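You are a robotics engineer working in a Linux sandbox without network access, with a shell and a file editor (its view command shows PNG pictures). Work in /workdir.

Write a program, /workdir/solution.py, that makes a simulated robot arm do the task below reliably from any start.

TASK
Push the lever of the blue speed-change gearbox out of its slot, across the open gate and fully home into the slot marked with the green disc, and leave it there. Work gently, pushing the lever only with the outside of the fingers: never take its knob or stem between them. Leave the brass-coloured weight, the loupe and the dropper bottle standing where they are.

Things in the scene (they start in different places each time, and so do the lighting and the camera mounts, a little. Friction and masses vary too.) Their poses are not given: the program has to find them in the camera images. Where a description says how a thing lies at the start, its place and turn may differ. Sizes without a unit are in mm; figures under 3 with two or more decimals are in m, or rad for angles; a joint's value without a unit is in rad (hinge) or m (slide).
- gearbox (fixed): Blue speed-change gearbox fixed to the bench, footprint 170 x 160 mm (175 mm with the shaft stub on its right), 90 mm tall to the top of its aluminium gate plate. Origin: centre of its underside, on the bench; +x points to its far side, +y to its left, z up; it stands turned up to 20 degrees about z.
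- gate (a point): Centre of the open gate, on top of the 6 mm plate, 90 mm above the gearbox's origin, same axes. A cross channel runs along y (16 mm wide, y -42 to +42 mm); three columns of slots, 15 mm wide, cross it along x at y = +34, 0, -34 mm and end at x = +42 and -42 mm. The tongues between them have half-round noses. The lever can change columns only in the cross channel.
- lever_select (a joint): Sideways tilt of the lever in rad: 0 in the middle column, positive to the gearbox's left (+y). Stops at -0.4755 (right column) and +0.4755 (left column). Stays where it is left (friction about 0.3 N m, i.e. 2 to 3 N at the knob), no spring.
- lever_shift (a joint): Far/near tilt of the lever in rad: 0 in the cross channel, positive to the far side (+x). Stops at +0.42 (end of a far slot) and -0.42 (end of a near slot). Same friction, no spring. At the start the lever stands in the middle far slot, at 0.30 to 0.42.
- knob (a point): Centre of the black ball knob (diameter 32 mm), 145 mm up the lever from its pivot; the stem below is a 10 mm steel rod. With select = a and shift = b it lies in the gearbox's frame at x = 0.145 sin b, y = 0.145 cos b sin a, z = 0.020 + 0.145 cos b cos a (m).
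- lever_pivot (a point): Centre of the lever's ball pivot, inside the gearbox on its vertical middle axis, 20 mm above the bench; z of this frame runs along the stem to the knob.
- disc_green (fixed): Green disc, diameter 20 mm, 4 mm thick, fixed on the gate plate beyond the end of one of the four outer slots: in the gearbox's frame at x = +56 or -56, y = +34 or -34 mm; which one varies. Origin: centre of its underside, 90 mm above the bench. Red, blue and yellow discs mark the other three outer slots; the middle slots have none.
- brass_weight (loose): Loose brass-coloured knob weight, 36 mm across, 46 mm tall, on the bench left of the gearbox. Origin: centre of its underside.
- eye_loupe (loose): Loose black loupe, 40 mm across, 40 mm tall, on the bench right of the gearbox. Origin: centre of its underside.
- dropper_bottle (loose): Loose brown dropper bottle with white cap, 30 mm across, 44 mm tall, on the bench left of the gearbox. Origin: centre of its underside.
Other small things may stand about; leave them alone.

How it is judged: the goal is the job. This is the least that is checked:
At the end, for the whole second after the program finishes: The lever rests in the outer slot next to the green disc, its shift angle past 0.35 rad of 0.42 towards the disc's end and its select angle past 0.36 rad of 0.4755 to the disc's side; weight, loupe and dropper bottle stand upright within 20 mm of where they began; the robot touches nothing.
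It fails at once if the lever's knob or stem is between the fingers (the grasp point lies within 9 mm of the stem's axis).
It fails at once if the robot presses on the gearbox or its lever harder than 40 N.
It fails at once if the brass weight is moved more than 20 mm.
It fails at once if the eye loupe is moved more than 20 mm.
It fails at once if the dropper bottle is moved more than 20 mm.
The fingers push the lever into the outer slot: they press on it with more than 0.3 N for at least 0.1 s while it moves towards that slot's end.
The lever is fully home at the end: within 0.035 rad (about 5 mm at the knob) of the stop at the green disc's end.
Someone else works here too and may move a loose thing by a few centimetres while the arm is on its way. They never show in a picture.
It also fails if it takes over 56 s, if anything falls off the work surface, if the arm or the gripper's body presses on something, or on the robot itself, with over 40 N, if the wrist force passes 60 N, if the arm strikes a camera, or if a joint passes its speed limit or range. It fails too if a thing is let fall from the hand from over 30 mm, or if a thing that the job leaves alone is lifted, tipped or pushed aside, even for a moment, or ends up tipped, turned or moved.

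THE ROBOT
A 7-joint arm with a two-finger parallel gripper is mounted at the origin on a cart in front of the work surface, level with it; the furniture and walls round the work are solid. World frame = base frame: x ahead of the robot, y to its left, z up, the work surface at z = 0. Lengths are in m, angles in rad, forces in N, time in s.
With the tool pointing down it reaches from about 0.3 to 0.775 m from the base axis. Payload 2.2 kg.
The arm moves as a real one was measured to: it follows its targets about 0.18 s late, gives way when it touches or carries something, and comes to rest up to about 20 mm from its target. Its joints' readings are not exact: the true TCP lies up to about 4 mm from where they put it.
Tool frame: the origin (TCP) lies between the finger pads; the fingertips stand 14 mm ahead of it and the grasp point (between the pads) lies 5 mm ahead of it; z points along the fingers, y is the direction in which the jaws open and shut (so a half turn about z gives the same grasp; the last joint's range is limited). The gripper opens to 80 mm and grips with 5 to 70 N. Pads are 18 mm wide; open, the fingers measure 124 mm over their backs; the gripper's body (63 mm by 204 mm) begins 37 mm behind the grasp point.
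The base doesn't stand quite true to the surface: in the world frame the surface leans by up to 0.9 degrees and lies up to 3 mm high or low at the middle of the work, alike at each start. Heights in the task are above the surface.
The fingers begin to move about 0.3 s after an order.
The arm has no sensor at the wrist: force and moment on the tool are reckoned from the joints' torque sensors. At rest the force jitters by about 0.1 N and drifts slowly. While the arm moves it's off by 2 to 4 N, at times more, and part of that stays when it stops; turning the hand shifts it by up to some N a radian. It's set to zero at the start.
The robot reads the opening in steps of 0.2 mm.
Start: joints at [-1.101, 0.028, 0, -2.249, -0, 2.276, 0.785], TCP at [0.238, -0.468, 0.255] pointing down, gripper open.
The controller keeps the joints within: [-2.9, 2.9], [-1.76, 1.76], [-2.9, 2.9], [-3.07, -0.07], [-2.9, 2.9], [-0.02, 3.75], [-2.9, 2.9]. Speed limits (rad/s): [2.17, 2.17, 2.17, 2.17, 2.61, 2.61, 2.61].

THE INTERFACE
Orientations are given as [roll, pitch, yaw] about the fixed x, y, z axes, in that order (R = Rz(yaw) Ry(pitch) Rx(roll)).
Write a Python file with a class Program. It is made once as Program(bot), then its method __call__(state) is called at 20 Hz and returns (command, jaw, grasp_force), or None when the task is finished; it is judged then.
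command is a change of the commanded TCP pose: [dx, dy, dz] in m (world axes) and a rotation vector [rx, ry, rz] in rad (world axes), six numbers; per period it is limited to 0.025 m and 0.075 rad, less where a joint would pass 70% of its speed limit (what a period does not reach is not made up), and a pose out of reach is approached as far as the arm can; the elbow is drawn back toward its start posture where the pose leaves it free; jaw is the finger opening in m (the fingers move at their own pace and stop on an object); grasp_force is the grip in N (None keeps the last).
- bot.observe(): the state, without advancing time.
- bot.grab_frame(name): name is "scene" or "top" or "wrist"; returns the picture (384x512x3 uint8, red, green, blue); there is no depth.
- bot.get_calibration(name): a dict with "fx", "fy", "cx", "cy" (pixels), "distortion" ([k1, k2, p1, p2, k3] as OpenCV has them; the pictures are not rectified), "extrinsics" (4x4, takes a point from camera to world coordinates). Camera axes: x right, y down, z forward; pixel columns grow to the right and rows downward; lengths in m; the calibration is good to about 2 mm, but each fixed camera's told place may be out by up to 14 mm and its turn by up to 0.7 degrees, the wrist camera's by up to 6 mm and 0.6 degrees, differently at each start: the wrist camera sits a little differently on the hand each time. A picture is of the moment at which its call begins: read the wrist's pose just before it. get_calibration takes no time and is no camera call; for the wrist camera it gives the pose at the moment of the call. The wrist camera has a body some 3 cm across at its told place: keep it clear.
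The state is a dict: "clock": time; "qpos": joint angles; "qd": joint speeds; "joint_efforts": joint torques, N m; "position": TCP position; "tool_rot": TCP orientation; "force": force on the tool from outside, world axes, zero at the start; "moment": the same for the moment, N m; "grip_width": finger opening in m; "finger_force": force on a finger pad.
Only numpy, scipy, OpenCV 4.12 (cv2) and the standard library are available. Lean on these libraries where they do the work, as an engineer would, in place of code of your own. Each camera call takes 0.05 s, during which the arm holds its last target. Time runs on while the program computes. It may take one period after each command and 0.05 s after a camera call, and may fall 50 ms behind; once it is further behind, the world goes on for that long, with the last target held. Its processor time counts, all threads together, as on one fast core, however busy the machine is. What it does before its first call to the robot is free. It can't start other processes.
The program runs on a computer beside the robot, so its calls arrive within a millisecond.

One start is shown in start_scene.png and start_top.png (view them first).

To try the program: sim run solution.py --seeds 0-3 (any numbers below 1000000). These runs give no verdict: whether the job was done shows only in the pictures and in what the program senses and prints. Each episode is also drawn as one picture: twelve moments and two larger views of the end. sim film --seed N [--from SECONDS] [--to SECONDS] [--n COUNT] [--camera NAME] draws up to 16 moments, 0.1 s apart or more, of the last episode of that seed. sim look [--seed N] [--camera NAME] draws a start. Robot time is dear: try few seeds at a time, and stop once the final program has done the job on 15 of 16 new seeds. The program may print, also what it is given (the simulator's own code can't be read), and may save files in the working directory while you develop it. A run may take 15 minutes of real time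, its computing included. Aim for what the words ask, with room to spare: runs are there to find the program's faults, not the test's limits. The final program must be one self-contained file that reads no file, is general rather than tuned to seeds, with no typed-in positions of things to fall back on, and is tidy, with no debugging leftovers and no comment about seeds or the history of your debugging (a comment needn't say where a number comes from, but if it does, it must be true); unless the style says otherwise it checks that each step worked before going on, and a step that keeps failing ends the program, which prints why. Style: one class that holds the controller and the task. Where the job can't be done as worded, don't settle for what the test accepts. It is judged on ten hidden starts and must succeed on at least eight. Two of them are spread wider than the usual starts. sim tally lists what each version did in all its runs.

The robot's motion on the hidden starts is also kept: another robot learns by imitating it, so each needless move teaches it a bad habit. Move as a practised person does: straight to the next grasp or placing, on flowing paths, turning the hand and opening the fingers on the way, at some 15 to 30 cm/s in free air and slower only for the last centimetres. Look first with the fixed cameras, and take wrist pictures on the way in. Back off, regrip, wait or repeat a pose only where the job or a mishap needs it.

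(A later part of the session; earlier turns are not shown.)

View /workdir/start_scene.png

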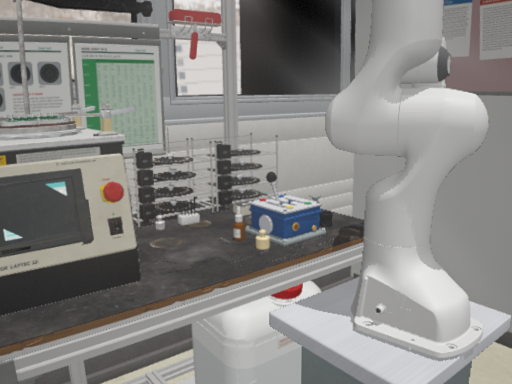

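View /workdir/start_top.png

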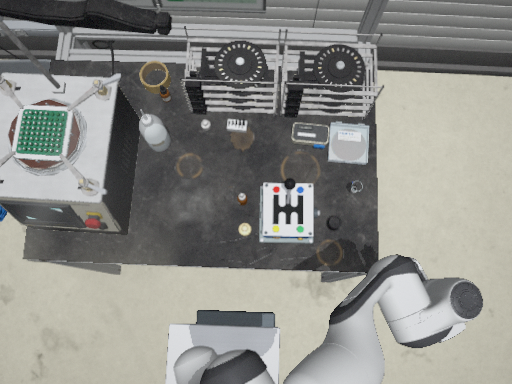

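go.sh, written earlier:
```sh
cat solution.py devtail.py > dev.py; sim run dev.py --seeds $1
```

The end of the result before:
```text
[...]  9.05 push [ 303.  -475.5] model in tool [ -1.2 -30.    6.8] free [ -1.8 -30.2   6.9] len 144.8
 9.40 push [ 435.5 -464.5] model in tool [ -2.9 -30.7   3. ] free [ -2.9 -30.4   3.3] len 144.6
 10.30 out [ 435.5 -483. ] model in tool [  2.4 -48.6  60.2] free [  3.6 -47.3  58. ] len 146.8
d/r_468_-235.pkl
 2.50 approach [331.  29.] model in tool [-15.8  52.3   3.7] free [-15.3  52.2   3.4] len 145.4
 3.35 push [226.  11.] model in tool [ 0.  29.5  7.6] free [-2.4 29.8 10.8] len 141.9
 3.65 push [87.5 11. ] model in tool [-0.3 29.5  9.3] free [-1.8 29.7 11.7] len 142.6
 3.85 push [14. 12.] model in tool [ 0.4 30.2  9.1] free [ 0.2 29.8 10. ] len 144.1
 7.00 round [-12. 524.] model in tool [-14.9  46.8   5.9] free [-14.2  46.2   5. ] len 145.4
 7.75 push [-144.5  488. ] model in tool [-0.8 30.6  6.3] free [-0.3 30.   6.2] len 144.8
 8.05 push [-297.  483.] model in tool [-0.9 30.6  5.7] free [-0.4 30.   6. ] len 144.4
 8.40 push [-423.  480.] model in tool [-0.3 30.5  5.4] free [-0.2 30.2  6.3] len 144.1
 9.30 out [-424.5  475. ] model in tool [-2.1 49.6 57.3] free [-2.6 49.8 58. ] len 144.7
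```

```bash
cd /workdir; cat >> fake.py <<'E'
CASES=[(a,dict(k,mu=1.6)) for a,k in CASES]+[((np.array([.61,-.02,0,0,0,-.13]),2),dict(b0=.33,mu=1.6,fs=1.2))]
E
sed -i "s/def go_round(s,\*a): s.ph='round';yield from super().go_round(\*a)/def go_round(s,*a): s.ph='round';l=lev.copy();yield from super().go_round(*a);W['mv']=max(W.get('mv',0),abs(lev-l).max())/; s/'T %.1f F %.1f ext %.3f Fround %.1f'%(W\['t'\]/'mv %.3f T %.1f F %.1f ext %.3f Fround %.1f'%(W.get('mv',0),W['t']/" fake.py
export OMP_NUM_THREADS=1; python3 -c "
from fake import *
scan([{}])"
python3 - <<'E'
s=open('solution.py').read()
def rep(a,b):
    global s
    assert s.count(a)==1,a
    s=s.replace(a,b)
def block(a,b,new):
    global s
    i=s.index(a);j=s.index(b,i);s=s[:i]+new+s[j:]
block('    def go_round','    def come_down','''    def go_round(self, side):
        """Draw squarely off the knob and loop round to its given side, arriving headed for it."""
        if side @ self.side < -0.5:
            yield from self.go_round(np.cross(side, [0.0, 0.0, 1.0]))
        knob = self.knob_centre(self.lever)
        start = self.lean(self.hand).inv().apply(self.point - knob)
        end = self.beside_knob(self.lever, side, GAP) - knob
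        path = self.curve(start, start + 0.024 * self.side, start + 0.028 * self.side + 0.018 * side,
                          end + 0.012 * self.side + 0.020 * side, end)
        # A leaning hand comes upright only beside the knob, where its tips swing past it, not into it.
        hand = self.hand_rotation() if self.side[1] else self.hand
        turn = Slerp([0, 1], Rotation.concatenate([self.hand, hand]))
        for done, offset in self.sweep(path, ROUND_SPEED, TOUCH_SPEED):
            hand = turn(self.ease(done / 0.75))
            yield self.servo(knob + self.lean(hand).apply(offset), hand)
        self.side = side

''')
rep('OVERTRAVEL if goal else -COAST','OVERTRAVEL if goal else 0.0')
rep('reached > end - abs(overtravel)','reached > end - max(overtravel, COAST)')
open('solution.py','w').write(s)
E
python3 -c "
from fake import *
scan([{},dict(ROUND_SPEED=.11)])"
```

```text
{}
    {'app': 5.2, 'round': 5.9, 'push': 3.7, 'out': 8.6} mv 0.009 T 9.6 F 11.8 ext 0.686 Fround 10.8 [   8.8    0.    -8.1 -475.5  420.  -475.5]
    {'app': 5.4, 'round': 7.7, 'push': 4.4, 'out': 11.5} mv 0.009 T 10.2 F 8.8 ext 0.785 Fround 6.6 [  12.5    0.    -5.3  469.3 -420.   475.5]
    {'app': 5.1, 'round': 5.9, 'push': 3.9, 'out': 5.8} mv 0.008 T 10.2 F 7.8 ext 0.642 Fround 7.2 [   0.4    0.   -14.5 -475.5 -420.  -475. ]
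    {'app': 4.9, 'round': 8.2, 'push': 4.1, 'out': 8.6} mv 0.006 T 10.2 F 8.6 ext 0.785 Fround 8.6 [   5.5    0.    -7.7  475.5 -420.   475.5]
{}
    {'app': 5.2, 'round': 6.2, 'push': 3.7, 'out': 8.4} mv 0.008 T 9.8 F 11.1 ext 0.686 Fround 11.1 [   1.7    0.   -15.3 -475.5  420.  -475.5]
    {'app': 5.4, 'round': 10.9, 'push': 6.1, 'out': 6.8} mv 0.006 T 10.2 F 8.3 ext 0.786 Fround 8.3 [  -0.2    0.   -12.1  474.  -420.   475.5]
    {'app': 5.1, 'round': 5.8, 'push': 3.9, 'out': 6.5} mv 0.008 T 10.3 F 8.2 ext 0.642 Fround 6.9 [  -2.7    0.   -16.3 -475.5 -420.  -471.8]
    {'app': 4.9, 'round': 8.7, 'push': 4.9, 'out': 7.9} mv 0.007 T 10.2 F 8.5 ext 0.785 Fround 8.5 [   0.2    0.   -14.6  475.5 -420.   475.5]
{'ROUND_SPEED': 0.11}
    {'app': 5.2, 'round': 6.1, 'push': 3.7, 'out': 8.1} mv 0.008 T 10.0 F 11.1 ext 0.686 Fround 11.1 [   1.7    0.   -15.3 -475.5  420.  -475.5]
    {'app': 5.4, 'round': 9.4, 'push': 4.1, 'out': 8.9} mv 0.006 T 10.3 F 8.6 ext 0.786 Fround 8.5 [  -0.2    0.   -12.1  475.5 -420.   475.5]
    {'app': 5.1, 'round': 5.5, 'push': 3.9, 'out': 6.7} mv 0.008 T 10.4 F 8.2 ext 0.642 Fround 6.9 [  -2.7    0.   -16.3 -475.5 -420.  -475.4]
    {'app': 4.9, 'round': 8.2, 'push': 4.6, 'out': 8.9} mv 0.007 T 10.4 F 8.8 ext 0.785 Fround 8.8 [   0.2    0.   -14.6  475.5 -420.   475.5]
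```

```bash
cd /workdir; sed -i 's/0.26, 0.13, 0.07, 0.04/0.26, 0.12, 0.07, 0.04/' solution.py; cat > clr.py <<'E'
# per run: least finger-to-knob clearance mid-loop, farthest reach of the gripper's body, grasp point to stem axis
import sys,pickle,numpy as np,solution as S
from scipy.spatial.transform import Rotation as Rot
p=S.Program(None)
for f in sys.argv[1:]:
    d=pickle.load(open(f,'rb'));L=d['log'];out=[];ext=0;ax=1;seg=[]
    for i,l in enumerate(L):
        st=l['st'];R=Rot.from_euler('xyz',st['tool_rot']);ext=max(ext,max((st['position']+R.apply([c,b,-.032]))[0] for c in(-.025,.025) for b in(-.102,.102)))
        if l['ph']!='push' and (l['ph']!='approach' or st['clock']>2):
            k=p.to_world(p.knob_centre(l['lever']),l['box']);pv=p.to_world([0,0,.02],l['box']);g=st['position']+R.apply([0,0,.005])
            ax=min(ax,np.linalg.norm(np.cross(g-pv,(k-pv)/.145)))
            if l['ph']=='round':
                kl=R.inv().apply(k-st['position']);seg.append(np.linalg.norm(kl-np.clip(kl,[-.0085,-.0143,-.05],[.0085,.0143,.014]))-.016)
        elif seg: out.append(np.round(np.array(seg[::2])*1e3).astype(int).tolist());seg=[]
    print(f,'ext %.3f axis %.3f'%(ext,ax),*out)
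E
sed -i 's/target=s.target,/target=s.target,lever=s.lever.copy(),/' devtail.py
sh go.sh 16; sh go.sh 54; sh go.sh 56; python3 clr.py $(ls -tr d/r_* | tail -3)
```

```text
seed 16: ran (11.8 s, 0.05 s of it while the program computed)
  peaks (forces smoothed over 0.04 s; joint_speed as a share of its limit): {'wrist_N': 6.67, 'joint_speed': 0.7}
  printed:
    push 0 -1.0 t 3.30-4.75 [0.334 0.005] -> [0.005 0.005] dF max 6.3
    push 1 1.0 t 5.70-7.20 [0.006 0.006] -> [0.006 0.472] dF max 5.9
    push 0 -1.0 t 8.15-9.50 [0.014 0.444] -> [-0.42   0.444] dF max 6.8
    The lever is home: shift -0.403, select 0.436 rad.
    d/r_612_-22.pkl
    rough [ 0.604 -0.032  0.     0.     0.    -0.105] box [ 6.122e-01 -2.270e-02  2.000e-04 -1.890e-02 -2.300e-03 -1.067e-01] mount [0.0027 0.     0.0037] ('blue', 'yellow', 'green', 'red') cpu [0.038, 0.04, 0.055]
seed 16 drawn, picture: /workdir/pics/film_14_16.png
1 run
seed 54: ran (20.62 s, 0.07 s of it while the program computed)
  peaks (forces smoothed over 0.04 s; joint_speed as a share of its limit): {'wrist_N': 19.34, 'joint_speed': 0.71}
  printed:
    push 0 -1.0 t 3.40-4.95 [0.299 0.009] -> [0.007 0.009] dF max 8.4
    push 1 1.0 t 5.85-6.20 [0.011 0.019] -> [0.011 0.019] dF max 13.6
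    push 1 1.0 t 6.95-8.40 [0.011 0.019] -> [0.011 0.476] dF max 3.0
    push 0 -1.0 t 9.35-10.55 [0.076 0.453] -> [-0.42   0.453] dF max 3.7
    push 0 1.0 t 12.45-13.55 [-0.304 -0.057] -> [-0.004 -0.057] dF max 7.5
    push 1 1.0 t 14.50-16.10 [-0.009 -0.052] -> [-0.009  0.476] dF max 4.1
    push 0 -1.0 t 17.05-18.30 [0.016 0.483] -> [-0.42   0.476] dF max 7.6
    The lever is home: shift -0.414, select 0.474 rad.
    d/r_603_-21.pkl
    rough [ 0.616 -0.026  0.     0.     0.     0.052] box [ 6.033e-01 -2.100e-02 -6.000e-04 -2.500e-03  1.050e-02  3.400e-02] mount [ 0.0007  0.002  -0.0037] ('red', 'yellow', 'green', 'blue') cpu [0.041, 0.045, 0.065]
seed 54 drawn, picture: /workdir/pics/film_15_54.png
1 run
seed 56: ran (11.6 s, 0.05 s of it while the program computed)
  peaks (forces smoothed over 0.04 s; joint_speed as a share of its limit): {'wrist_N': 7.0, 'joint_speed': 0.65}
  printed:
    push 0 -1.0 t 3.00-4.45 [0.331 0.037] -> [0.004 0.037] dF max 5.6
    push 1 -1.0 t 5.45-7.00 [0.   0.06] -> [ 0.    -0.476] dF max 4.9
    push 0 -1.0 t 8.00-9.30 [-0.004 -0.482] -> [-0.42  -0.476] dF max 3.8
    The lever is home: shift -0.432, select -0.494 rad.
    d/r_581_-165.pkl
    rough [ 0.589 -0.179  0.     0.     0.     0.157] box [ 0.581  -0.1654 -0.0018  0.0169  0.0118  0.1188] mount [-0.0033 -0.0027 -0.002 ] ('yellow', 'red', 'blue', 'green') cpu [0.039, 0.043, 0.055]
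seed 56 drawn, picture: /workdir/pics/film_16_56.png
1 run
d/r_612_-22.pkl ext 0.793 axis 0.022 [-1, -1, -1, 1, 3, 2, 3, 8, 15] [0, 0, 0, 3, 9, 15, 15, 11, 12]
d/r_603_-21.pkl ext 0.786 axis 0.014 [0, 0, 0, 1, 2, 3, 4, 8, 14] [4, -6, -11, -11, -10, -4, 11, 22] [0, -1, 2, 6, 12, 16, 17, 16, 15] [41, 40, 40, 42, 44, 42, 37, 29, 19, 11, 6, 7, 13, 19, 20, 18, 14, 12] [-3, -4, -3, 2, 9, 10, 11, 13, 14] [0, 0, 0, 2, 8, 12, 13, 13, 12]
d/r_581_-165.pkl ext 0.760 axis 0.019 [-1, -1, 0, 1, 2, 3, 6, 9, 13] [-1, -2, -1, 2, 8, 15, 18, 16, 13]
```

```bash
cd /workdir; python3 show.py l d/r_603_-21.pkl | awk '$1>4.5&&$1<7'; python3 show.py l d/r_612_-22.pkl | awk '$1>4.5'; python3 show.py x d/r_612_-22.pkl d/r_603_-21.pkl;  python3 t10.py d/r_612_-22.pkl d/r_581_-165.pkl
```

View /workdir/v.png

```text
4.65 push ref [ 21.5   1.3 182.5] pos [ 29.4  -2.4 191.2] err [ 3.9 -2.3  6.5] trim [-2.5  0.2  1.2] F [3.6 0.2 2.7]
4.75 push ref [ 21.2   1.3 182.5] pos [ 25.5  -2.3 191.8] err [ 2.4 -2.5  7.5] trim [-2.7  0.6 -0.2] F [3.2 0.  4.7]
4.85 push ref [ 21.2   1.3 182.5] pos [ 23.   -2.3 192. ] err [ 1.5 -3.   8.5] trim [-2.8  1.1 -1.8] F [3.7 1.5 6.4]
5.00 round ref [ 22.2   1.3 182.9] pos [ 22.9   0.  189.7] err [ 1.  -3.2  9.1] trim [-3.1  2.  -4.4] F [3.7 0.6 8. ]
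5.10 round ref [ 27.3   0.7 185.2] pos [ 22.9   0.2 189.7] err [ 0.9 -3.   9.1] trim [-3.3  2.7 -6.2] F [3.9 0.9 7.9]
5.20 round ref [ 35.   -4.5 188.5] pos [ 23.3   0.4 189.9] err [-0.2 -2.2  8. ] trim [-3.5  3.2 -8.1] F [2.5 0.4 5.4]
5.30 round ref [ 34.6 -16.  187.6] pos [ 25.4   1.1 187.7] err [-3.7  0.2  2.7] trim [-3.6  3.5 -9.3] F [0.4 0.9 3.8]
5.40 round ref [ 28.2 -25.4 183.9] pos [ 29.2   0.5 183.2] err [-6.7  6.8 -4.8] trim [-3.3  3.4 -9.1] F [0.1 3.5 1.5]
5.50 round ref [ 19.6 -32.3 179.2] pos [ 30.8  -4.6 181.1] err [-3.2 13.1 -5.5] trim [-2.2  2.5 -7.7] F [0.2 6.2 4.7]
5.60 round ref [ 10.6 -35.5 174.5] pos [ 29.4 -14.1 181.1] err [ 2.3 12.8 -1.7] trim [-1.6  1.1 -6.7] F [2.  5.8 2.6]
5.70 round ref [  3.4 -33.9 170.8] pos [ 25.9 -25.4 180.3] err [7.9 7.9 2.2] trim [-1.8  0.1 -6.3] F [2.7 4.6 6.7]
5.80 round ref [ -0.2 -29.8 169.1] pos [ 20.  -34.8 179.1] err [11.   0.8  5.4] trim [-2.7 -0.1 -6.6] F [2.9 1.9 6.4]
5.90 push ref [ -0.2 -25.1 169.1] pos [ 18.6 -35.9 179.5] err [16.2 -2.4  8.9] trim [-4.8  0.  -7.8] F [14.1  0.1  1.9]
6.00 push ref [ -0.2 -19.3 169. ] pos [ 18.4 -34.9 179.7] err [19.  -5.4 10.4] trim [-8.1  0.5 -9.7] F [13.  -1.5  6.3]
6.10 push ref [ -0.2 -12.6 168.6] pos [ 17.7 -32.2 180.2] err [18.3 -7.8 10.8] trim [-11.8   1.3 -11.8] F [13.8 -3.   8.1]
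6.20 round ref [ -0.2 -10.2 168.3] pos [ 15.2 -25.4 181.1] err [15.8 -7.  11.9] trim [-15.1   2.  -14.2] F [ 8.7 -3.4 13.8]
6.30 round ref [ -0.2 -15.8 168.3] pos [  8.3 -15.6 181.6] err [ 8.8 -4.3 13. ] trim [-17.2   2.1 -16.7] F [ 2.6 -2.  16.6]
6.40 round ref [  0.2 -26.  168.5] pos [ -0.2 -10.6 180.5] err [ 0.1  0.3 12.2] trim [-17.6   2.2 -19.1] F [ 1.1  0.7 17.1]
6.50 round ref [  0.8 -38.  168.8] pos [ -3.7 -10.6 178.7] err [-3.7  6.8 10.5] trim [-17.1   2.1 -20. ] F [ 1.6  5.4 16.1]
6.60 round ref [  1.4 -49.8 169.1] pos [ -6.9 -11.8 175.5] err [-7.8 16.3  7.2] trim [-15.8   0.7 -20. ] F [ 3.6  7.1 10. ]
6.70 round ref [  1.6 -40.5 169.4] pos [-13.2 -18.2 169.8] err [-14.9  21.6   1.5] trim [-13.4  -1.9 -20. ] F [1.8 6.6 3.5]
6.80 round ref [  1.6 -33.1 169.5] pos [-18.5 -32.7 163.2] err [-20.5  14.5  -5.6] trim [ -9.6  -4.4 -19.3] F [-1.9  1.5  1.1]
6.90 round ref [  1.6 -29.8 169.5] pos [-17.2 -44.1 158.5] err [-18.7  -5.7 -10.8] trim [ -5.7  -5.3 -17.4] F [-2.5  0.7  1.1]
4.55 push ref [ 22.4   0.7 182.7] pos [ 29.4  -2.3 188. ] err [ 2.7 -3.2  5. ] trim [-2.3  2.7  2.1] F [ 1.4 -4.1  2.7]
4.65 push ref [ 22.4   0.7 182.7] pos [ 25.5  -2.1 188.5] err [ 1.4 -2.9  5.5] trim [-2.3  3.2  1. ] F [ 0.6 -4.5  4.1]
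4.80 round ref [ 23.4   0.6 183.1] pos [ 23.   -0.8 187.5] err [-0.4 -2.6  6. ] trim [-2.2  4.  -0.7] F [ 0.8 -4.9  4.8]
4.90 round ref [ 28.5  -0.  185.4] pos [ 22.6  -0.8 187.6] err [-0.8 -2.5  5.9] trim [-2.1  4.5 -1.9] F [ 1.2 -4.8  4.5]
5.00 round ref [ 36.1  -5.3 188.6] pos [ 23.   -0.6 187.8] err [-1.8 -1.8  5.1] trim [-2.   5.  -3.1] F [-1.  -5.1  2.1]
5.10 round ref [ 35.4 -16.7 187.8] pos [ 25.1   0.5 186.1] err [-5.1  1.2  0.5] trim [-1.8  5.2 -3.9] F [-2.8 -2.3 -0.1]
5.20 round ref [ 28.9 -26.1 184.2] pos [ 29.2   1.  182.3] err [-6.5  9.2 -6.1] trim [-1.3  4.8 -3.4] F [-1.7  0.5  0.8]
5.30 round ref [ 20.4 -33.2 179.7] pos [ 29.4  -4.8 179.3] err [-3.3 14.3 -7.6] trim [ 0.   3.5 -1.6] F [-0.1  1.9  1.8]
5.40 round ref [ 11.2 -37.  175. ] pos [ 28.9 -15.3 179.2] err [ 3.  12.  -4.1] trim [ 0.8  2.  -0.2] F [0.6 0.6 1.8]
5.50 round ref [  3.6 -36.1 171.2] pos [ 24.6 -28.8 176.8] err [ 6.7  4.7 -1.9] trim [0.8 1.4 0.9] F [ 0.3 -0.9  0.8]
5.60 round ref [ -0.6 -32.2 169.2] pos [ 17.2 -38.5 173. ] err [ 7.4 -2.4 -1.2] trim [0.6 1.8 1.7] F [ 0.1 -1.4  0.1]
5.70 push ref [ -1.  -29.4 169.1] pos [  8.5 -39.8 169. ] err [ 5.4 -5.  -1.8] trim [0.2 2.4 2.5] F [-0.4 -1.6 -0.1]
5.80 push ref [ -1.  -24.1 169.1] pos [  1.3 -35.  166.4] err [ 1.7 -3.3 -2.8] trim [0.1 2.7 3.2] F [-1.9 -1.9 -0.3]
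5.90 push ref [ -1.  -17.9 169. ] pos [ -2.5 -28.3 166.3] err [-1.5  0.2 -2.7] trim [0.3 2.3 3.8] F [-1.3 -0.1 -1.7]
6.00 push ref [ -1.  -10.9 168.5] pos [ -3.1 -22.7 167.6] err [-2.1  0.5 -1.5] trim [0.6 1.5 4.2] F [-1.3 -2.5 -2.8]
6.10 push ref [ -1.   -3.9 167.6] pos [ -3.3 -18.4 167.6] err [-2.6 -1.7 -1.3] trim [1.  0.9 4.5] F [-1.  -3.2  0.4]
6.20 push ref [ -1.    3.  166.5] pos [ -3.3 -13.3 167.8] err [-2.8 -3.5 -0.5] trim [1.4 0.6 4.7] F [-2.1 -3.4 -1.1]
6.30 push ref [ -1.    9.8 165. ] pos [ -3.3  -6.8 167.7] err [-2.8 -4.   0.2] trim [1.9 0.5 4.8] F [-3.7 -3.5 -0.1]
6.40 push ref [ -1.   16.6 163.2] pos [ -2.    0.7 166.9] err [-1.5 -3.5  0.6] trim [2.2 0.4 4.8] F [-5.8 -3.8  0.7]
6.50 push ref [ -1.   23.2 161. ] pos [ -1.    8.4 164.9] err [-0.3 -2.7  0.2] trim [2.2 0.  4.9] F [-3.8 -2.9  0.7]
6.60 push ref [ -1.   29.8 158.6] pos [ -0.3  15.7 162.8] err [ 0.4 -2.2 -0. ] trim [ 2.  -0.4  5.1] F [-4.2 -2.3  0.7]
6.70 push ref [ -1.   35.6 156.1] pos [ -0.1  22.4 160.7] err [ 0.6 -2.3  0.1] trim [ 1.8 -0.8  5.4] F [-2.7 -3.2  0.1]
6.80 push ref [ -1.   39.3 154.3] pos [ -0.1  28.5 158.8] err [ 0.6 -2.7  0.7] trim [ 1.6 -1.1  5.6] F [-3.  -3.7  0.7]
6.90 push ref [ -1.   41.7 153.1] pos [ -0.2  34.  156.9] err [ 0.5 -2.5  1.2] trim [ 1.4 -1.3  5.7] F [-3.1 -3.3  1.3]
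7.00 push ref [ -1.   43.2 152.3] pos [ -0.3  38.5 155.1] err [ 0.5 -1.4  1.1] trim [ 1.3 -1.4  5.7] F [-2.6 -3.4  1.9]
7.10 push ref [ -1.   43.6 152.1] pos [ -0.3  41.3 153.7] err [ 0.6 -0.8  0.8] trim [ 1.1 -1.5  5.7] F [-2.8 -4.5  2.6]
7.20 round ref [ -0.9  42.5 152.1] pos [  0.1  41.5 153.4] err [ 0.8 -2.   1.1] trim [ 0.9 -1.4  5.5] F [-2.7 -3.8  1.4]
7.30 round ref [ -0.3  36.9 152.4] pos [  0.1  41.4 153. ] err [ 0.8 -2.3  0.8] trim [ 0.8 -0.9  5.4] F [-2.1 -3.4  1.2]
7.40 round ref [  4.8  28.6 154.2] pos [  0.   41.1 152.7] err [ 0.9 -0.7  0.6] trim [ 0.6 -0.4  5.2] F [-1.8 -1.7 -0.2]
7.50 round ref [ 16.7  28.2 156.5] pos [ -0.6  38.9 151.3] err [-0.5  3.7 -1.3] trim [ 0.6 -0.1  5.3] F [-2.5  0.6 -0.1]
7.60 round ref [ 27.9  33.9 155.8] pos [ -0.2  32.6 150. ] err [-6.8  5.4 -4.8] trim [ 0.8 -0.2  5.8] F [-3.8 -0.8 -0.2]
7.70 round ref [ 37.1  42.1 153.8] pos [  5.5  26.6 153. ] err [-13.8  -1.   -3.4] trim [ 1.7 -0.3  6.5] F [-4.8 -1.1 -1.3]
7.80 round ref [ 43.   51.7 153.4] pos [ 14.8  26.3 159.2] err [-16.   -7.3   3.8] trim [3.4 0.3 6.2] F [-3.9 -2.2 -0.7]
7.90 round ref [ 43.7  60.3 153.6] pos [ 26.6  33.1 164.2] err [-13.   -9.6  10.6] trim [4.9 1.2 4.6] F [-1.6 -1.6  0.6]
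8.00 round ref [ 40.   65.4 153.6] pos [ 39.   44.3 163.7] err [-5.4 -8.8 10.2] trim [5.6 1.8 2.5] F [-1.6 -2.   2. ]
8.15 push ref [ 36.9  64.9 154.2] pos [ 44.2  60.2 151.1] err [ 1.4 -5.1 -1.3] trim [5.7 2.3 2. ] F [-3.1 -1.3 -1.4]
8.25 push ref [ 31.7  63.6 154.8] pos [ 41.   66.8 147.1] err [ 1.2  0.1 -5.4] trim [5.8 2.3 2.9] F [-2.5 -0.6 -0.1]
8.35 push ref [ 25.4  62.9 155.1] pos [ 39.6  69.  147.2] err [ 3.3  3.5 -6.3] trim [5.6 1.9 4.1] F [-2.1 -0.1 -0.3]
8.45 push ref [ 18.4  62.4 154.9] pos [ 36.6  68.1 149.5] err [ 6.1  3.8 -4.9] trim [5.3 1.2 5. ] F [-2.7  0.8 -1.2]
8.55 push ref [ 11.5  61.9 154.3] pos [ 30.3  66.9 151.4] err [ 6.4  3.3 -3.4] trim [4.8 0.5 5.7] F [-0.7  0.9 -2.2]
8.65 push ref [  4.6  61.4 153.3] pos [ 24.3  66.  152.6] err [ 7.4  2.8 -2.1] trim [ 4.3 -0.1  6.2] F [-1.3  2.5 -0.8]
8.75 push ref [ -2.3  60.7 152.1] pos [ 17.9  65.  153.1] err [ 8.   2.3 -0.9] trim [ 3.7 -0.6  6.5] F [0.2 2.5 0.5]
8.90 push ref [-12.4  59.5 149.6] pos [  7.5  64.3 152.8] err [7.4 2.1 0.6] trim [ 2.7 -1.2  6.6] F [0.9 2.5 1.1]
9.00 push ref [-19.1  58.6 147.6] pos [  0.2  63.6 152.3] err [7.  2.1 1.5] trim [ 2.2 -1.6  6.5] F [0.5 2.5 1. ]
9.10 push ref [-24.6  57.6 145.7] pos [ -7.2  62.5 151.2] err [6.5 2.  2.1] trim [ 1.8 -2.   6.3] F [1.  2.2 1.1]
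9.25 push ref [-29.8  56.7 143.7] pos [-18.6  61.  148.5] err [4.4 2.1 2.4] trim [ 1.6 -2.5  6. ] F [0.3 2.2 2. ]
9.35 push ref [-31.5  56.3 142.9] pos [-24.8  59.8 146.7] err [2.5 2.  2.2] trim [ 1.6 -2.9  5.7] F [0.9 2.  2.9]
9.45 push ref [-32.3  56.2 142.6] pos [-29.7  58.5 144.9] err [0.5 1.5 1.4] trim [ 1.7 -3.1  5.5] F [0.2 2.2 1.9]
9.60 out ref [-28.9  56.2 142.9] pos [-30.5  58.4 144.6] err [1.5 1.7 2. ] trim [ 1.7 -3.6  5.1] F [1.7 2.8 2.2]
9.70 out ref [-22.   56.2 146.3] pos [-30.2  58.4 144.8] err [1.2 1.8 2.2] trim [ 1.3 -3.9  4.7] F [0.5 2.8 0.5]
9.80 out ref [-16.6  56.2 157.3] pos [-28.4  57.9 145. ] err [-0.8  1.6  1.8] trim [ 0.9 -4.2  4.2] F [-3.5  1.2  0.9]
9.90 out ref [-14.9  56.2 170.8] pos [-25.5  55.3 145.6] err [-4.9 -0.5 -2.5] trim [ 0.8 -4.1  3.8] F [-4.4  0.9  0.4]
10.00 out ref [-14.4  56.2 182.2] pos [-21.1  53.4 151.9] err [-5.3 -2.4 -8.1] trim [ 1.3 -3.7  3.7] F [-3.8 -0.5 -1. ]
10.10 out ref [-14.3  56.2 191.2] pos [-16.4  53.3 162.7] err [ -2.   -2.7 -10.5] trim [ 1.6 -3.1  4. ] F [-3.4  0.4 -0.4]
10.20 out ref [-14.3  56.2 197.7] pos [-13.1  53.6 175.5] err [ 1.  -2.7 -8.6] trim [ 1.5 -2.6  4.4] F [-2.6  0.4 -1.8]
10.30 out ref [-14.3  56.2 201.8] pos [-11.7  53.7 187.7] err [ 2.3 -2.8 -4.9] trim [ 1.1 -2.   4.4] F [-2.7 -0.3 -1.9]
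d/r_612_-22.pkl
 3.30 approach [334.    4.5] model in tool [-11.   49.9  -0.7] free [-10.7  50.   -1. ] len 145.1
 4.15 push [241.5   3. ] model in tool [-3.1 30.4  8.4] free [-1.8 30.   6.9] len 146.5
 4.45 push [104.5   1.5] model in tool [-3.  30.4 10.6] free [-2.5 29.7  9.7] len 146.1
 4.80 push [6. 6.] model in tool [-2.3 30.1 10.6] free [-2.2 29.7 10.7] len 145.1
 8.15 round [ 14. 444.] model in tool [-6.1 43.8  3. ] free [-9.5 45.   7. ] len 142.9
 8.90 push [-125.  451.] model in tool [ 1.9 29.4  2.8] free [ 0.1 29.9  6.2] len 142.8
 9.20 push [-277.  454.] model in tool [ 1.  28.9  4.3] free [-1.3 29.6  8.4] len 142.6
 9.55 push [-412.5  440. ] model in tool [ 1.8 27.5  3.6] free [-3.6 28.7 10.2] len 142.2
 10.45 out [-403.   435.5] model in tool [-3.3 46.6 55.6] free [-6.  47.5 60. ] len 142.8
d/r_581_-165.pkl
 3.00 approach [331.  37.] model in tool [-17.4  49.4   0.6] free [-15.6  48.8  -1.5] len 147.0
 3.85 push [232.5  24.5] model in tool [-3.4 31.1  9. ] free [-0.3 30.2  4.9] len 148.9
 4.15 push [95.5 30.5] model in tool [-3.2 30.6 10.8] free [-0.7 29.7  7.4] len 148.4
 4.50 push [ 6. 60.] model in tool [-2.2 30.3 10.7] free [-1.3 29.9  9.5] len 146.2
 5.45 round [ 0. 60.] model in tool [40.7 11.5 -0. ] free [41.5 11.6 -1.7] len 146.4
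 6.20 push [  6.  -95.5] model in tool [23.6 -1.   3.6] free [24.3 -0.7  2.4] len 146.1
 6.50 push [   6. -249.] model in tool [24.2 -0.2  3.9] free [24.4 -0.3  2.9] len 145.9
 7.05 push [  14.  -472.5] model in tool [23.8 -1.7  3.2] free [24.4 -1.4  2.2] len 145.9
 8.00 round [  -4.5 -481.5] model in tool [12.4 46.4  8.2] free [13.4 46.3  7.1] len 146.4
 8.75 push [-131.  -487.5] model in tool [-0.5 30.3  5.9] free [ 0.4 30.1  4.2] len 146.9
 9.05 push [-289.5 -484.5] model in tool [-1.3 30.4  7.2] free [-0.7 30.3  6.7] len 145.7
 9.35 push [-421.5 -483. ] model in tool [ 1.2 30.6  5.9] free [ 2.3 30.3  4.6] len 146.4
 10.25 out [-432.5 -494. ] model in tool [ 1.9 50.2 59.5] free [ 3.3 49.2 56.7] len 147.5
```

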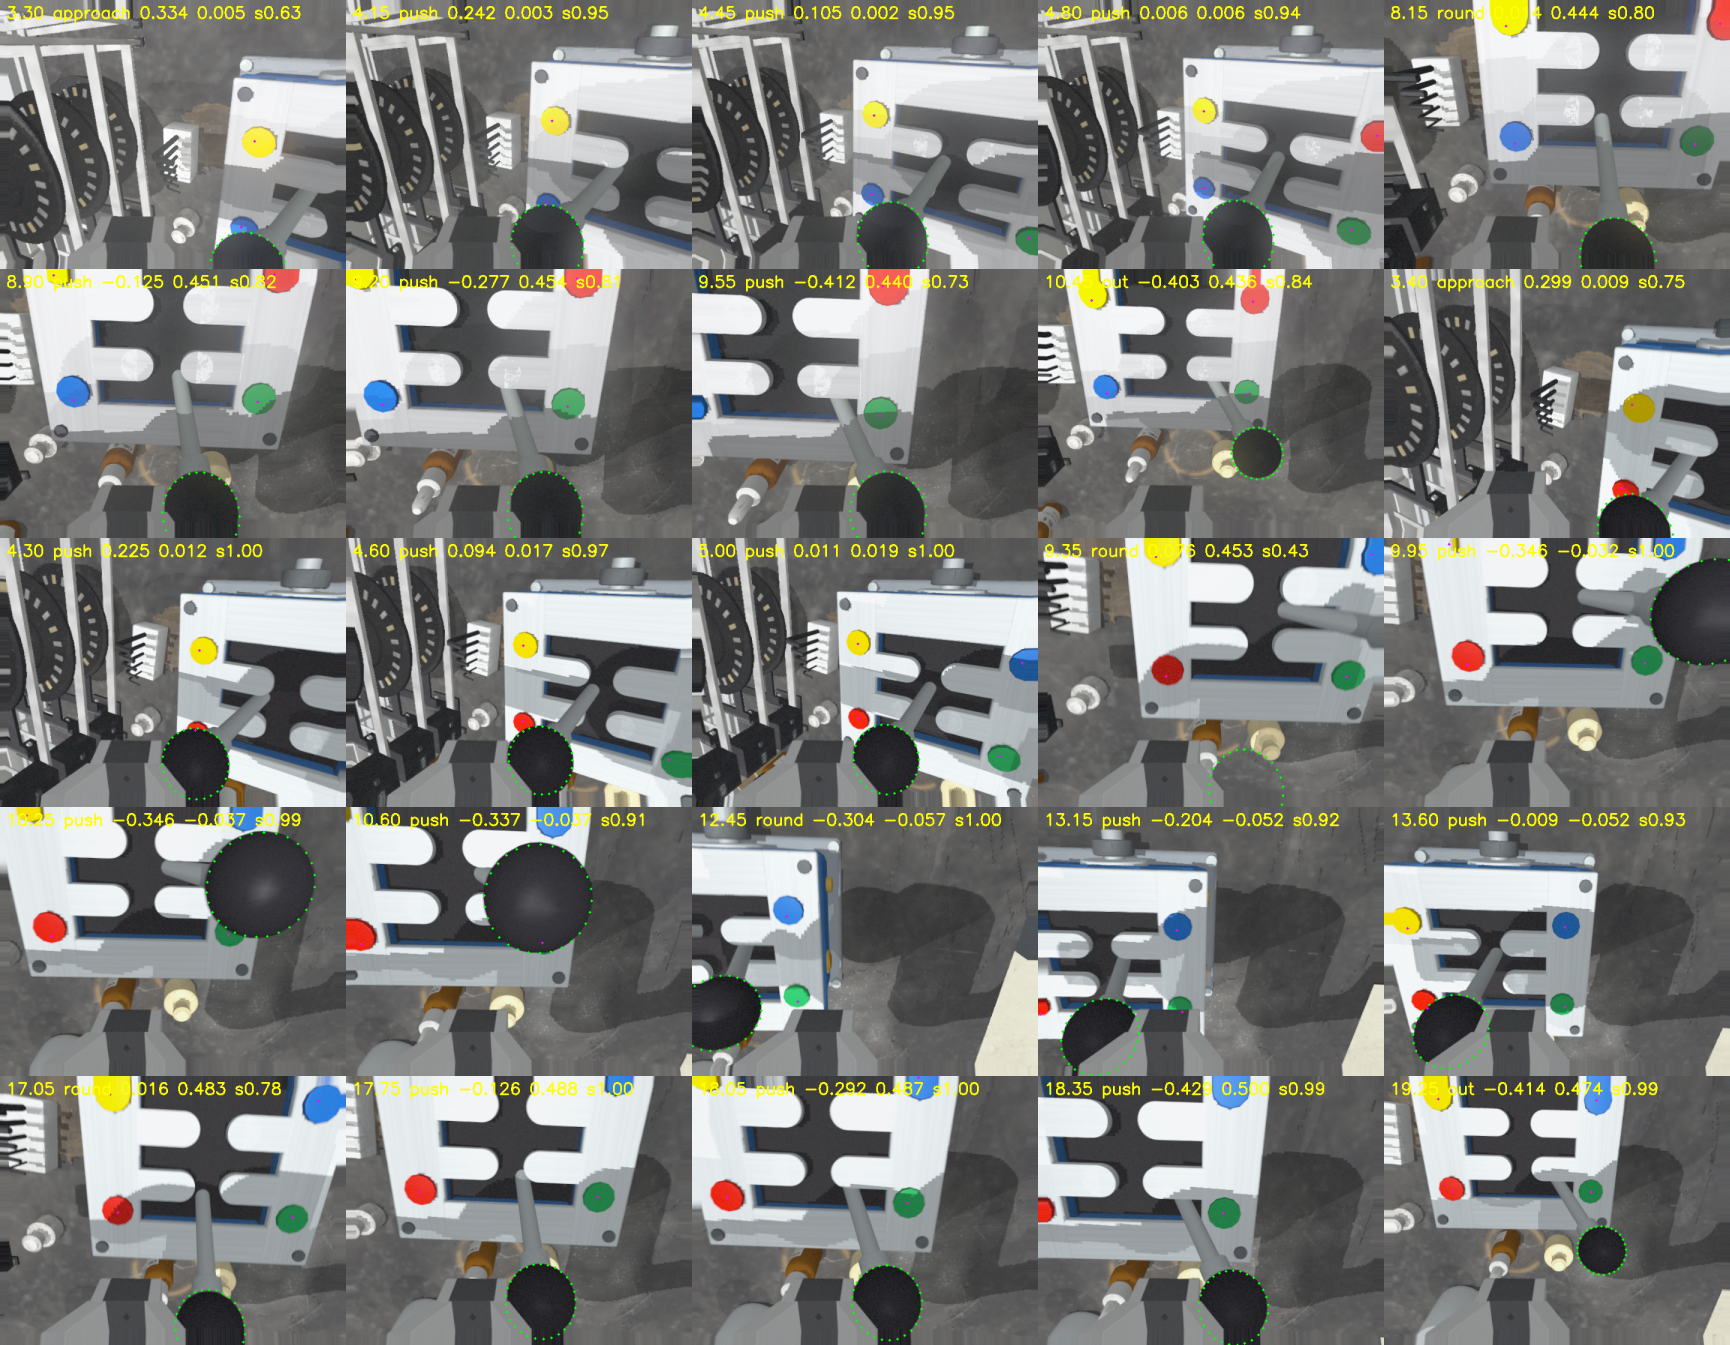

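```bash
cd /workdir; python3 - <<'E'
import pickle,numpy as np
for f in('d/r_612_-22.pkl','d/r_581_-165.pkl'):
    L=pickle.load(open(f,'rb'))['log'];v=np.array([l['st']['qd'] for l in L]);i=abs(v).argmax(0);print(abs(v).max(0).round(2),[round(L[k]['st']['clock'],2) for k in i])
s=open('solution.py').read()
def rep(a,b):
    global s
    assert s.count(a)==1,a
    s=s.replace(a,b)
def block(a,b,new):
    global s
    i=s.index(a);j=s.index(b,i);s=s[:i]+new+s[j:]
block('    def refine_gearbox','    def read_lever','''    def refine_gearbox(self, view):
        """Update the gearbox's pose from the discs in a wrist picture; return which were seen."""
        cell, half = 0.0007, 72
        patch = self.grid(*[np.arange(-half, half + 1) * cell] * 2, [DISC_Z]).reshape(-1, 3)
        image, eye = view["image"] * view["real"][..., None], view["pose"][:3, 3]
        sights = {}
        for index, (disc, colour) in enumerate(zip(DISCS, self.colours)):
            world = self.to_world(patch + [*disc, 0.0], self.box).reshape(2 * half + 1, -1, 3)
            mask = self.colour_strength(self.sample(image, self.project(view, world)), colour) > 0.3
            for outline in cv2.findContours(np.uint8(mask), cv2.RETR_EXTERNAL, cv2.CHAIN_APPROX_NONE)[0]:
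                (column, row), radius = cv2.minEnclosingCircle(outline)
                if (0.9 < radius * cell / DISC_RADIUS < 1.25
                        and cv2.contourArea(outline) > 0.75 * np.pi * radius ** 2):
                    centre = np.r_[disc + (np.array([row, column]) - half) * cell, DISC_Z]
                    sights[index] = self.to_world(centre, self.box) - eye
        if not sights:
            return set()

        # A Kalman update. The drift stands for the arm's readings erring differently in each pose.
        trust = np.linalg.inv(np.linalg.cholesky(self.box_covariance + np.diag(BOX_DRIFT ** 2)))

        def misfit(box):
            axes = Rotation.from_euler("xyz", box[3:]).as_matrix()
            origin, rays = (eye - box[:3]) @ axes, np.array(list(sights.values())) @ axes
            hits = origin[:2] + rays[:, :2] * (DISC_Z - origin[2]) / rays[:, 2:]
            return np.r_[(hits - DISCS[list(sights)]).ravel() / DISC_NOISE, trust @ (box - self.box)]

        fit = least_squares(misfit, self.box, method="lm", x_scale=0.01)
        self.box, self.box_covariance = fit.x, np.linalg.inv(fit.jac.T @ fit.jac)
        return set(sights)

''')
rep('''        if not self.refine_gearbox(view):
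            return False
''','''        self.refine_gearbox(view)
''')
rep('''        self.sightings = deque(maxlen=20)  # (disc index, ray origin, ray direction)
''','')
rep('''        self.colours = None''','''        self.box_covariance = np.diag(BOX_DOUBT ** 2)
        self.colours = None''')
rep('self.box, self.rough_box, self.colours = box, box.copy(), order','self.box, self.colours = box, order')
rep('MARGIN = 32','''
# Vision; standard deviations of the gearbox's pose as the top camera gives it, and between pictures
BOX_DOUBT = np.array([0.02, 0.02, 0.004, 0.01, 0.01, 0.06])
BOX_DRIFT = np.array([0.0015, 0.0015, 0.001, 0.002, 0.002, 0.004])
DISC_NOISE = 0.0005
MARGIN = 32''')
rep('last_look, located = -1.0, False','last_look, discs_seen = -1.0, set()')
rep('located = self.refine_gearbox(','discs_seen |= self.refine_gearbox(')
rep('and not located:','and len(discs_seen) < 2:')
rep('scores.max() < 0.4:','scores.max() < 0.55:')
rep('''            yield from self.approach()
            yield from self.check_lever()
''','''            yield from self.approach()
            self.read_lever()
''')
rep('[0.62, 0.68]','[0.655, 0.70]')
rep('end + [0.008, -0.06, 0.05]','end + [0.003, -0.06, 0.05]')
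block('        path = self.curve(start, start + 0.024','            yield self.servo(knob','''        clear = start + 0.030 * self.side + [0.0, 0.0, 0.005]
        path = self.curve(start, clear, clear + 0.008 * self.side + 0.018 * side,
                          end + 0.014 * self.side + 0.022 * side, end)
        # A leaning hand comes upright only beside the knob, where its tips swing past it, not into it.
        hand = self.hand_rotation() if self.side[1] else self.hand
        turn = Slerp([0, 1], Rotation.concatenate([self.hand, hand]))
        speed = ROUND_SPEED / (1 + (hand * self.hand.inv()).magnitude())
        for done, offset in self.sweep(path, speed, TOUCH_SPEED):
            hand = turn(self.ease(done))
''')
rep('''climb a little as the knob rolls, so as not to rub it down.
        climb = 0.0 if goal else 0.5 * KNOB_RADIUS''','''climb as the knob rolls, so as not to rub it down.
        climb = 0.0 if goal else KNOB_RADIUS''')
rep('''        last_look, deadline = clock, clock + 4.0
''','''        free_trim, last_look, deadline = self.trim, clock, clock + 4.0
''')
rep('''        self.lever = np.clip(start + step * max''','''        self.trim = free_trim
        self.lever = np.clip(start + step * max''')
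rep('''        self.trim = np.clip(self.trim + TRIM_GAIN * elapsed * error, -MAX_TRIM, MAX_TRIM)
''','''        if load @ load > 1.0:  # the knob holds the fingers by friction, except along the push
            ahead = axes.apply(self.side)
            error = ahead * (ahead @ error)
        self.trim = np.clip(self.trim + TRIM_GAIN * elapsed * error, -MAX_TRIM, MAX_TRIM)
''')
rep('''        load = jacobian[:3].T @ Rotation.from_euler("xyz", self.box[3:]).apply(force)
''','''        load = axes.apply(force)
''')
rep('self.sliding + load)','self.sliding + jacobian[:3].T @ load)')
rep('''        rotation = Rotation.from_euler("xyz", self.steady_box[3:]) * hand
''','''        axes = Rotation.from_euler("xyz", self.steady_box[3:])
        rotation = axes * hand
''')
open('solution.py','w').write(s)
E
sed -i "s/,rough=s.rough_box//; s/'rough',s.rough_box.round(3),//; s/n=len(s.sightings),//" devtail.py; sed -i 's/return True$/return {0,1}/' fake.py
cat > t12.py <<'E'
import sys,glob,pickle,numpy as np,solution as S,os
np.set_printoptions(precision=0,suppress=True,linewidth=200)
fs=sorted(glob.glob('d/r_*'),key=os.path.getmtime)[2:]
D=[pickle.load(open(f,'rb')) for f in fs]
def ev(show):
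  E=[]
  for f,d in zip(fs,D):
    p=S.Program(None);p.colours=d['colours'];p.box=d['looks'][0]['box'].copy();p.box_covariance=np.diag(np.array([.003,.003,.003,.008,.008,.02])**2);o=[]
    for l in d['looks']:
        p.picture=lambda n:l['view'];ok=p.read_lever()
        if ok and abs(p.lever[1])>.4 and l['ph']!='push' or ok and abs(p.lever[0])>.39 and abs(p.lever[1])>.4:
            e=(abs(p.lever)-S.STOPS)*1e3;e[0]*=abs(p.lever[0])>.39;o.append(e);E.append(e)
    if show:print(f,*o,(p.box[2:5]*1e3))
  E=np.array(E);return E[E[:,0]!=0,0].mean().round(1),E[E[:,0]!=0,0].std().round(1),E[:,1].mean().round(1),E[:,1].std().round(1)
print(*ev(True))
for dr in([15,15,10,20,20,40],[15,15,15,50,50,50],[15,15,3,5,5,40],[30,30,20,10,10,60]):
  for n in(.0003,.0007):
    S.BOX_DRIFT=np.array(dr)*1e-4;S.DISC_NOISE=n;print(dr,n,*ev(False))
E
python3 t12.py
```

```text
[0.62 0.53 0.35 1.2  0.56 1.81 1.16] [2.55, 2.8, 7.6, 7.8, 2.3, 7.75, 2.3]
[0.81 0.53 0.74 1.18 1.13 1.68 1.26] [7.5, 7.8, 7.5, 7.7, 7.5, 7.6, 7.5]
d/r_489_-71.pkl [-0.  8.] [-6.  6.] [6. 6.] [ -3. -12.  -6.]
d/r_611_-24.pkl [-0. -6.] [ 5. 13.] [-3.  0.] [ -1. -12.   2.]
d/r_502_-41.pkl [-0.  8.] [-6. 12.] [0. 3.] [-0. -5.  3.]
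d/r_520_-4.pkl [-0.  1.] [-11.  14.] [2. 8.] [-1. -8.  9.]
d/r_483_39.pkl [-0. 12.] [13. 23.] [0. 6.] [-1. -8.  3.]
d/r_610_-24.pkl [-0. -3.] [-5.  9.] [-2.  2.] [ -1. -13.   1.]
d/r_592_-35.pkl [-0.  5.] [-1.  2.] [8. 6.] [ -3. -14.   1.]
d/r_468_-235.pkl [-0.  4.] [-5. 13.] [0. 8.] [ 1. -8.  4.]
d/r_612_-22.pkl [-0. 10.] [ 4. 13.] [-2.  2.] [-1. -3.  1.]
d/r_603_-21.pkl [-0.  1.] [-3. 10.] [-3.  5.] [ -0. -10.  -3.]
d/r_581_-165.pkl [-0. -5.] [-2. -6.] [  3. -13.] [-3. -1.  8.]
-0.3 5.3 5.2 6.9
[15, 15, 10, 20, 20, 40] 0.0003 -0.5 4.2 4.1 6.8
[15, 15, 10, 20, 20, 40] 0.0007 -1.7 5.3 5.6 6.8
[15, 15, 15, 50, 50, 50] 0.0003 -0.1 5.3 4.0 7.8
[15, 15, 15, 50, 50, 50] 0.0007 -0.7 5.1 5.3 7.2
[15, 15, 3, 5, 5, 40] 0.0003 -1.1 5.5 5.8 7.0
[15, 15, 3, 5, 5, 40] 0.0007 -1.8 5.2 6.6 7.5
[30, 30, 20, 10, 10, 60] 0.0003 -0.4 5.7 4.5 7.5
[30, 30, 20, 10, 10, 60] 0.0007 -0.9 6.2 5.3 7.9
```

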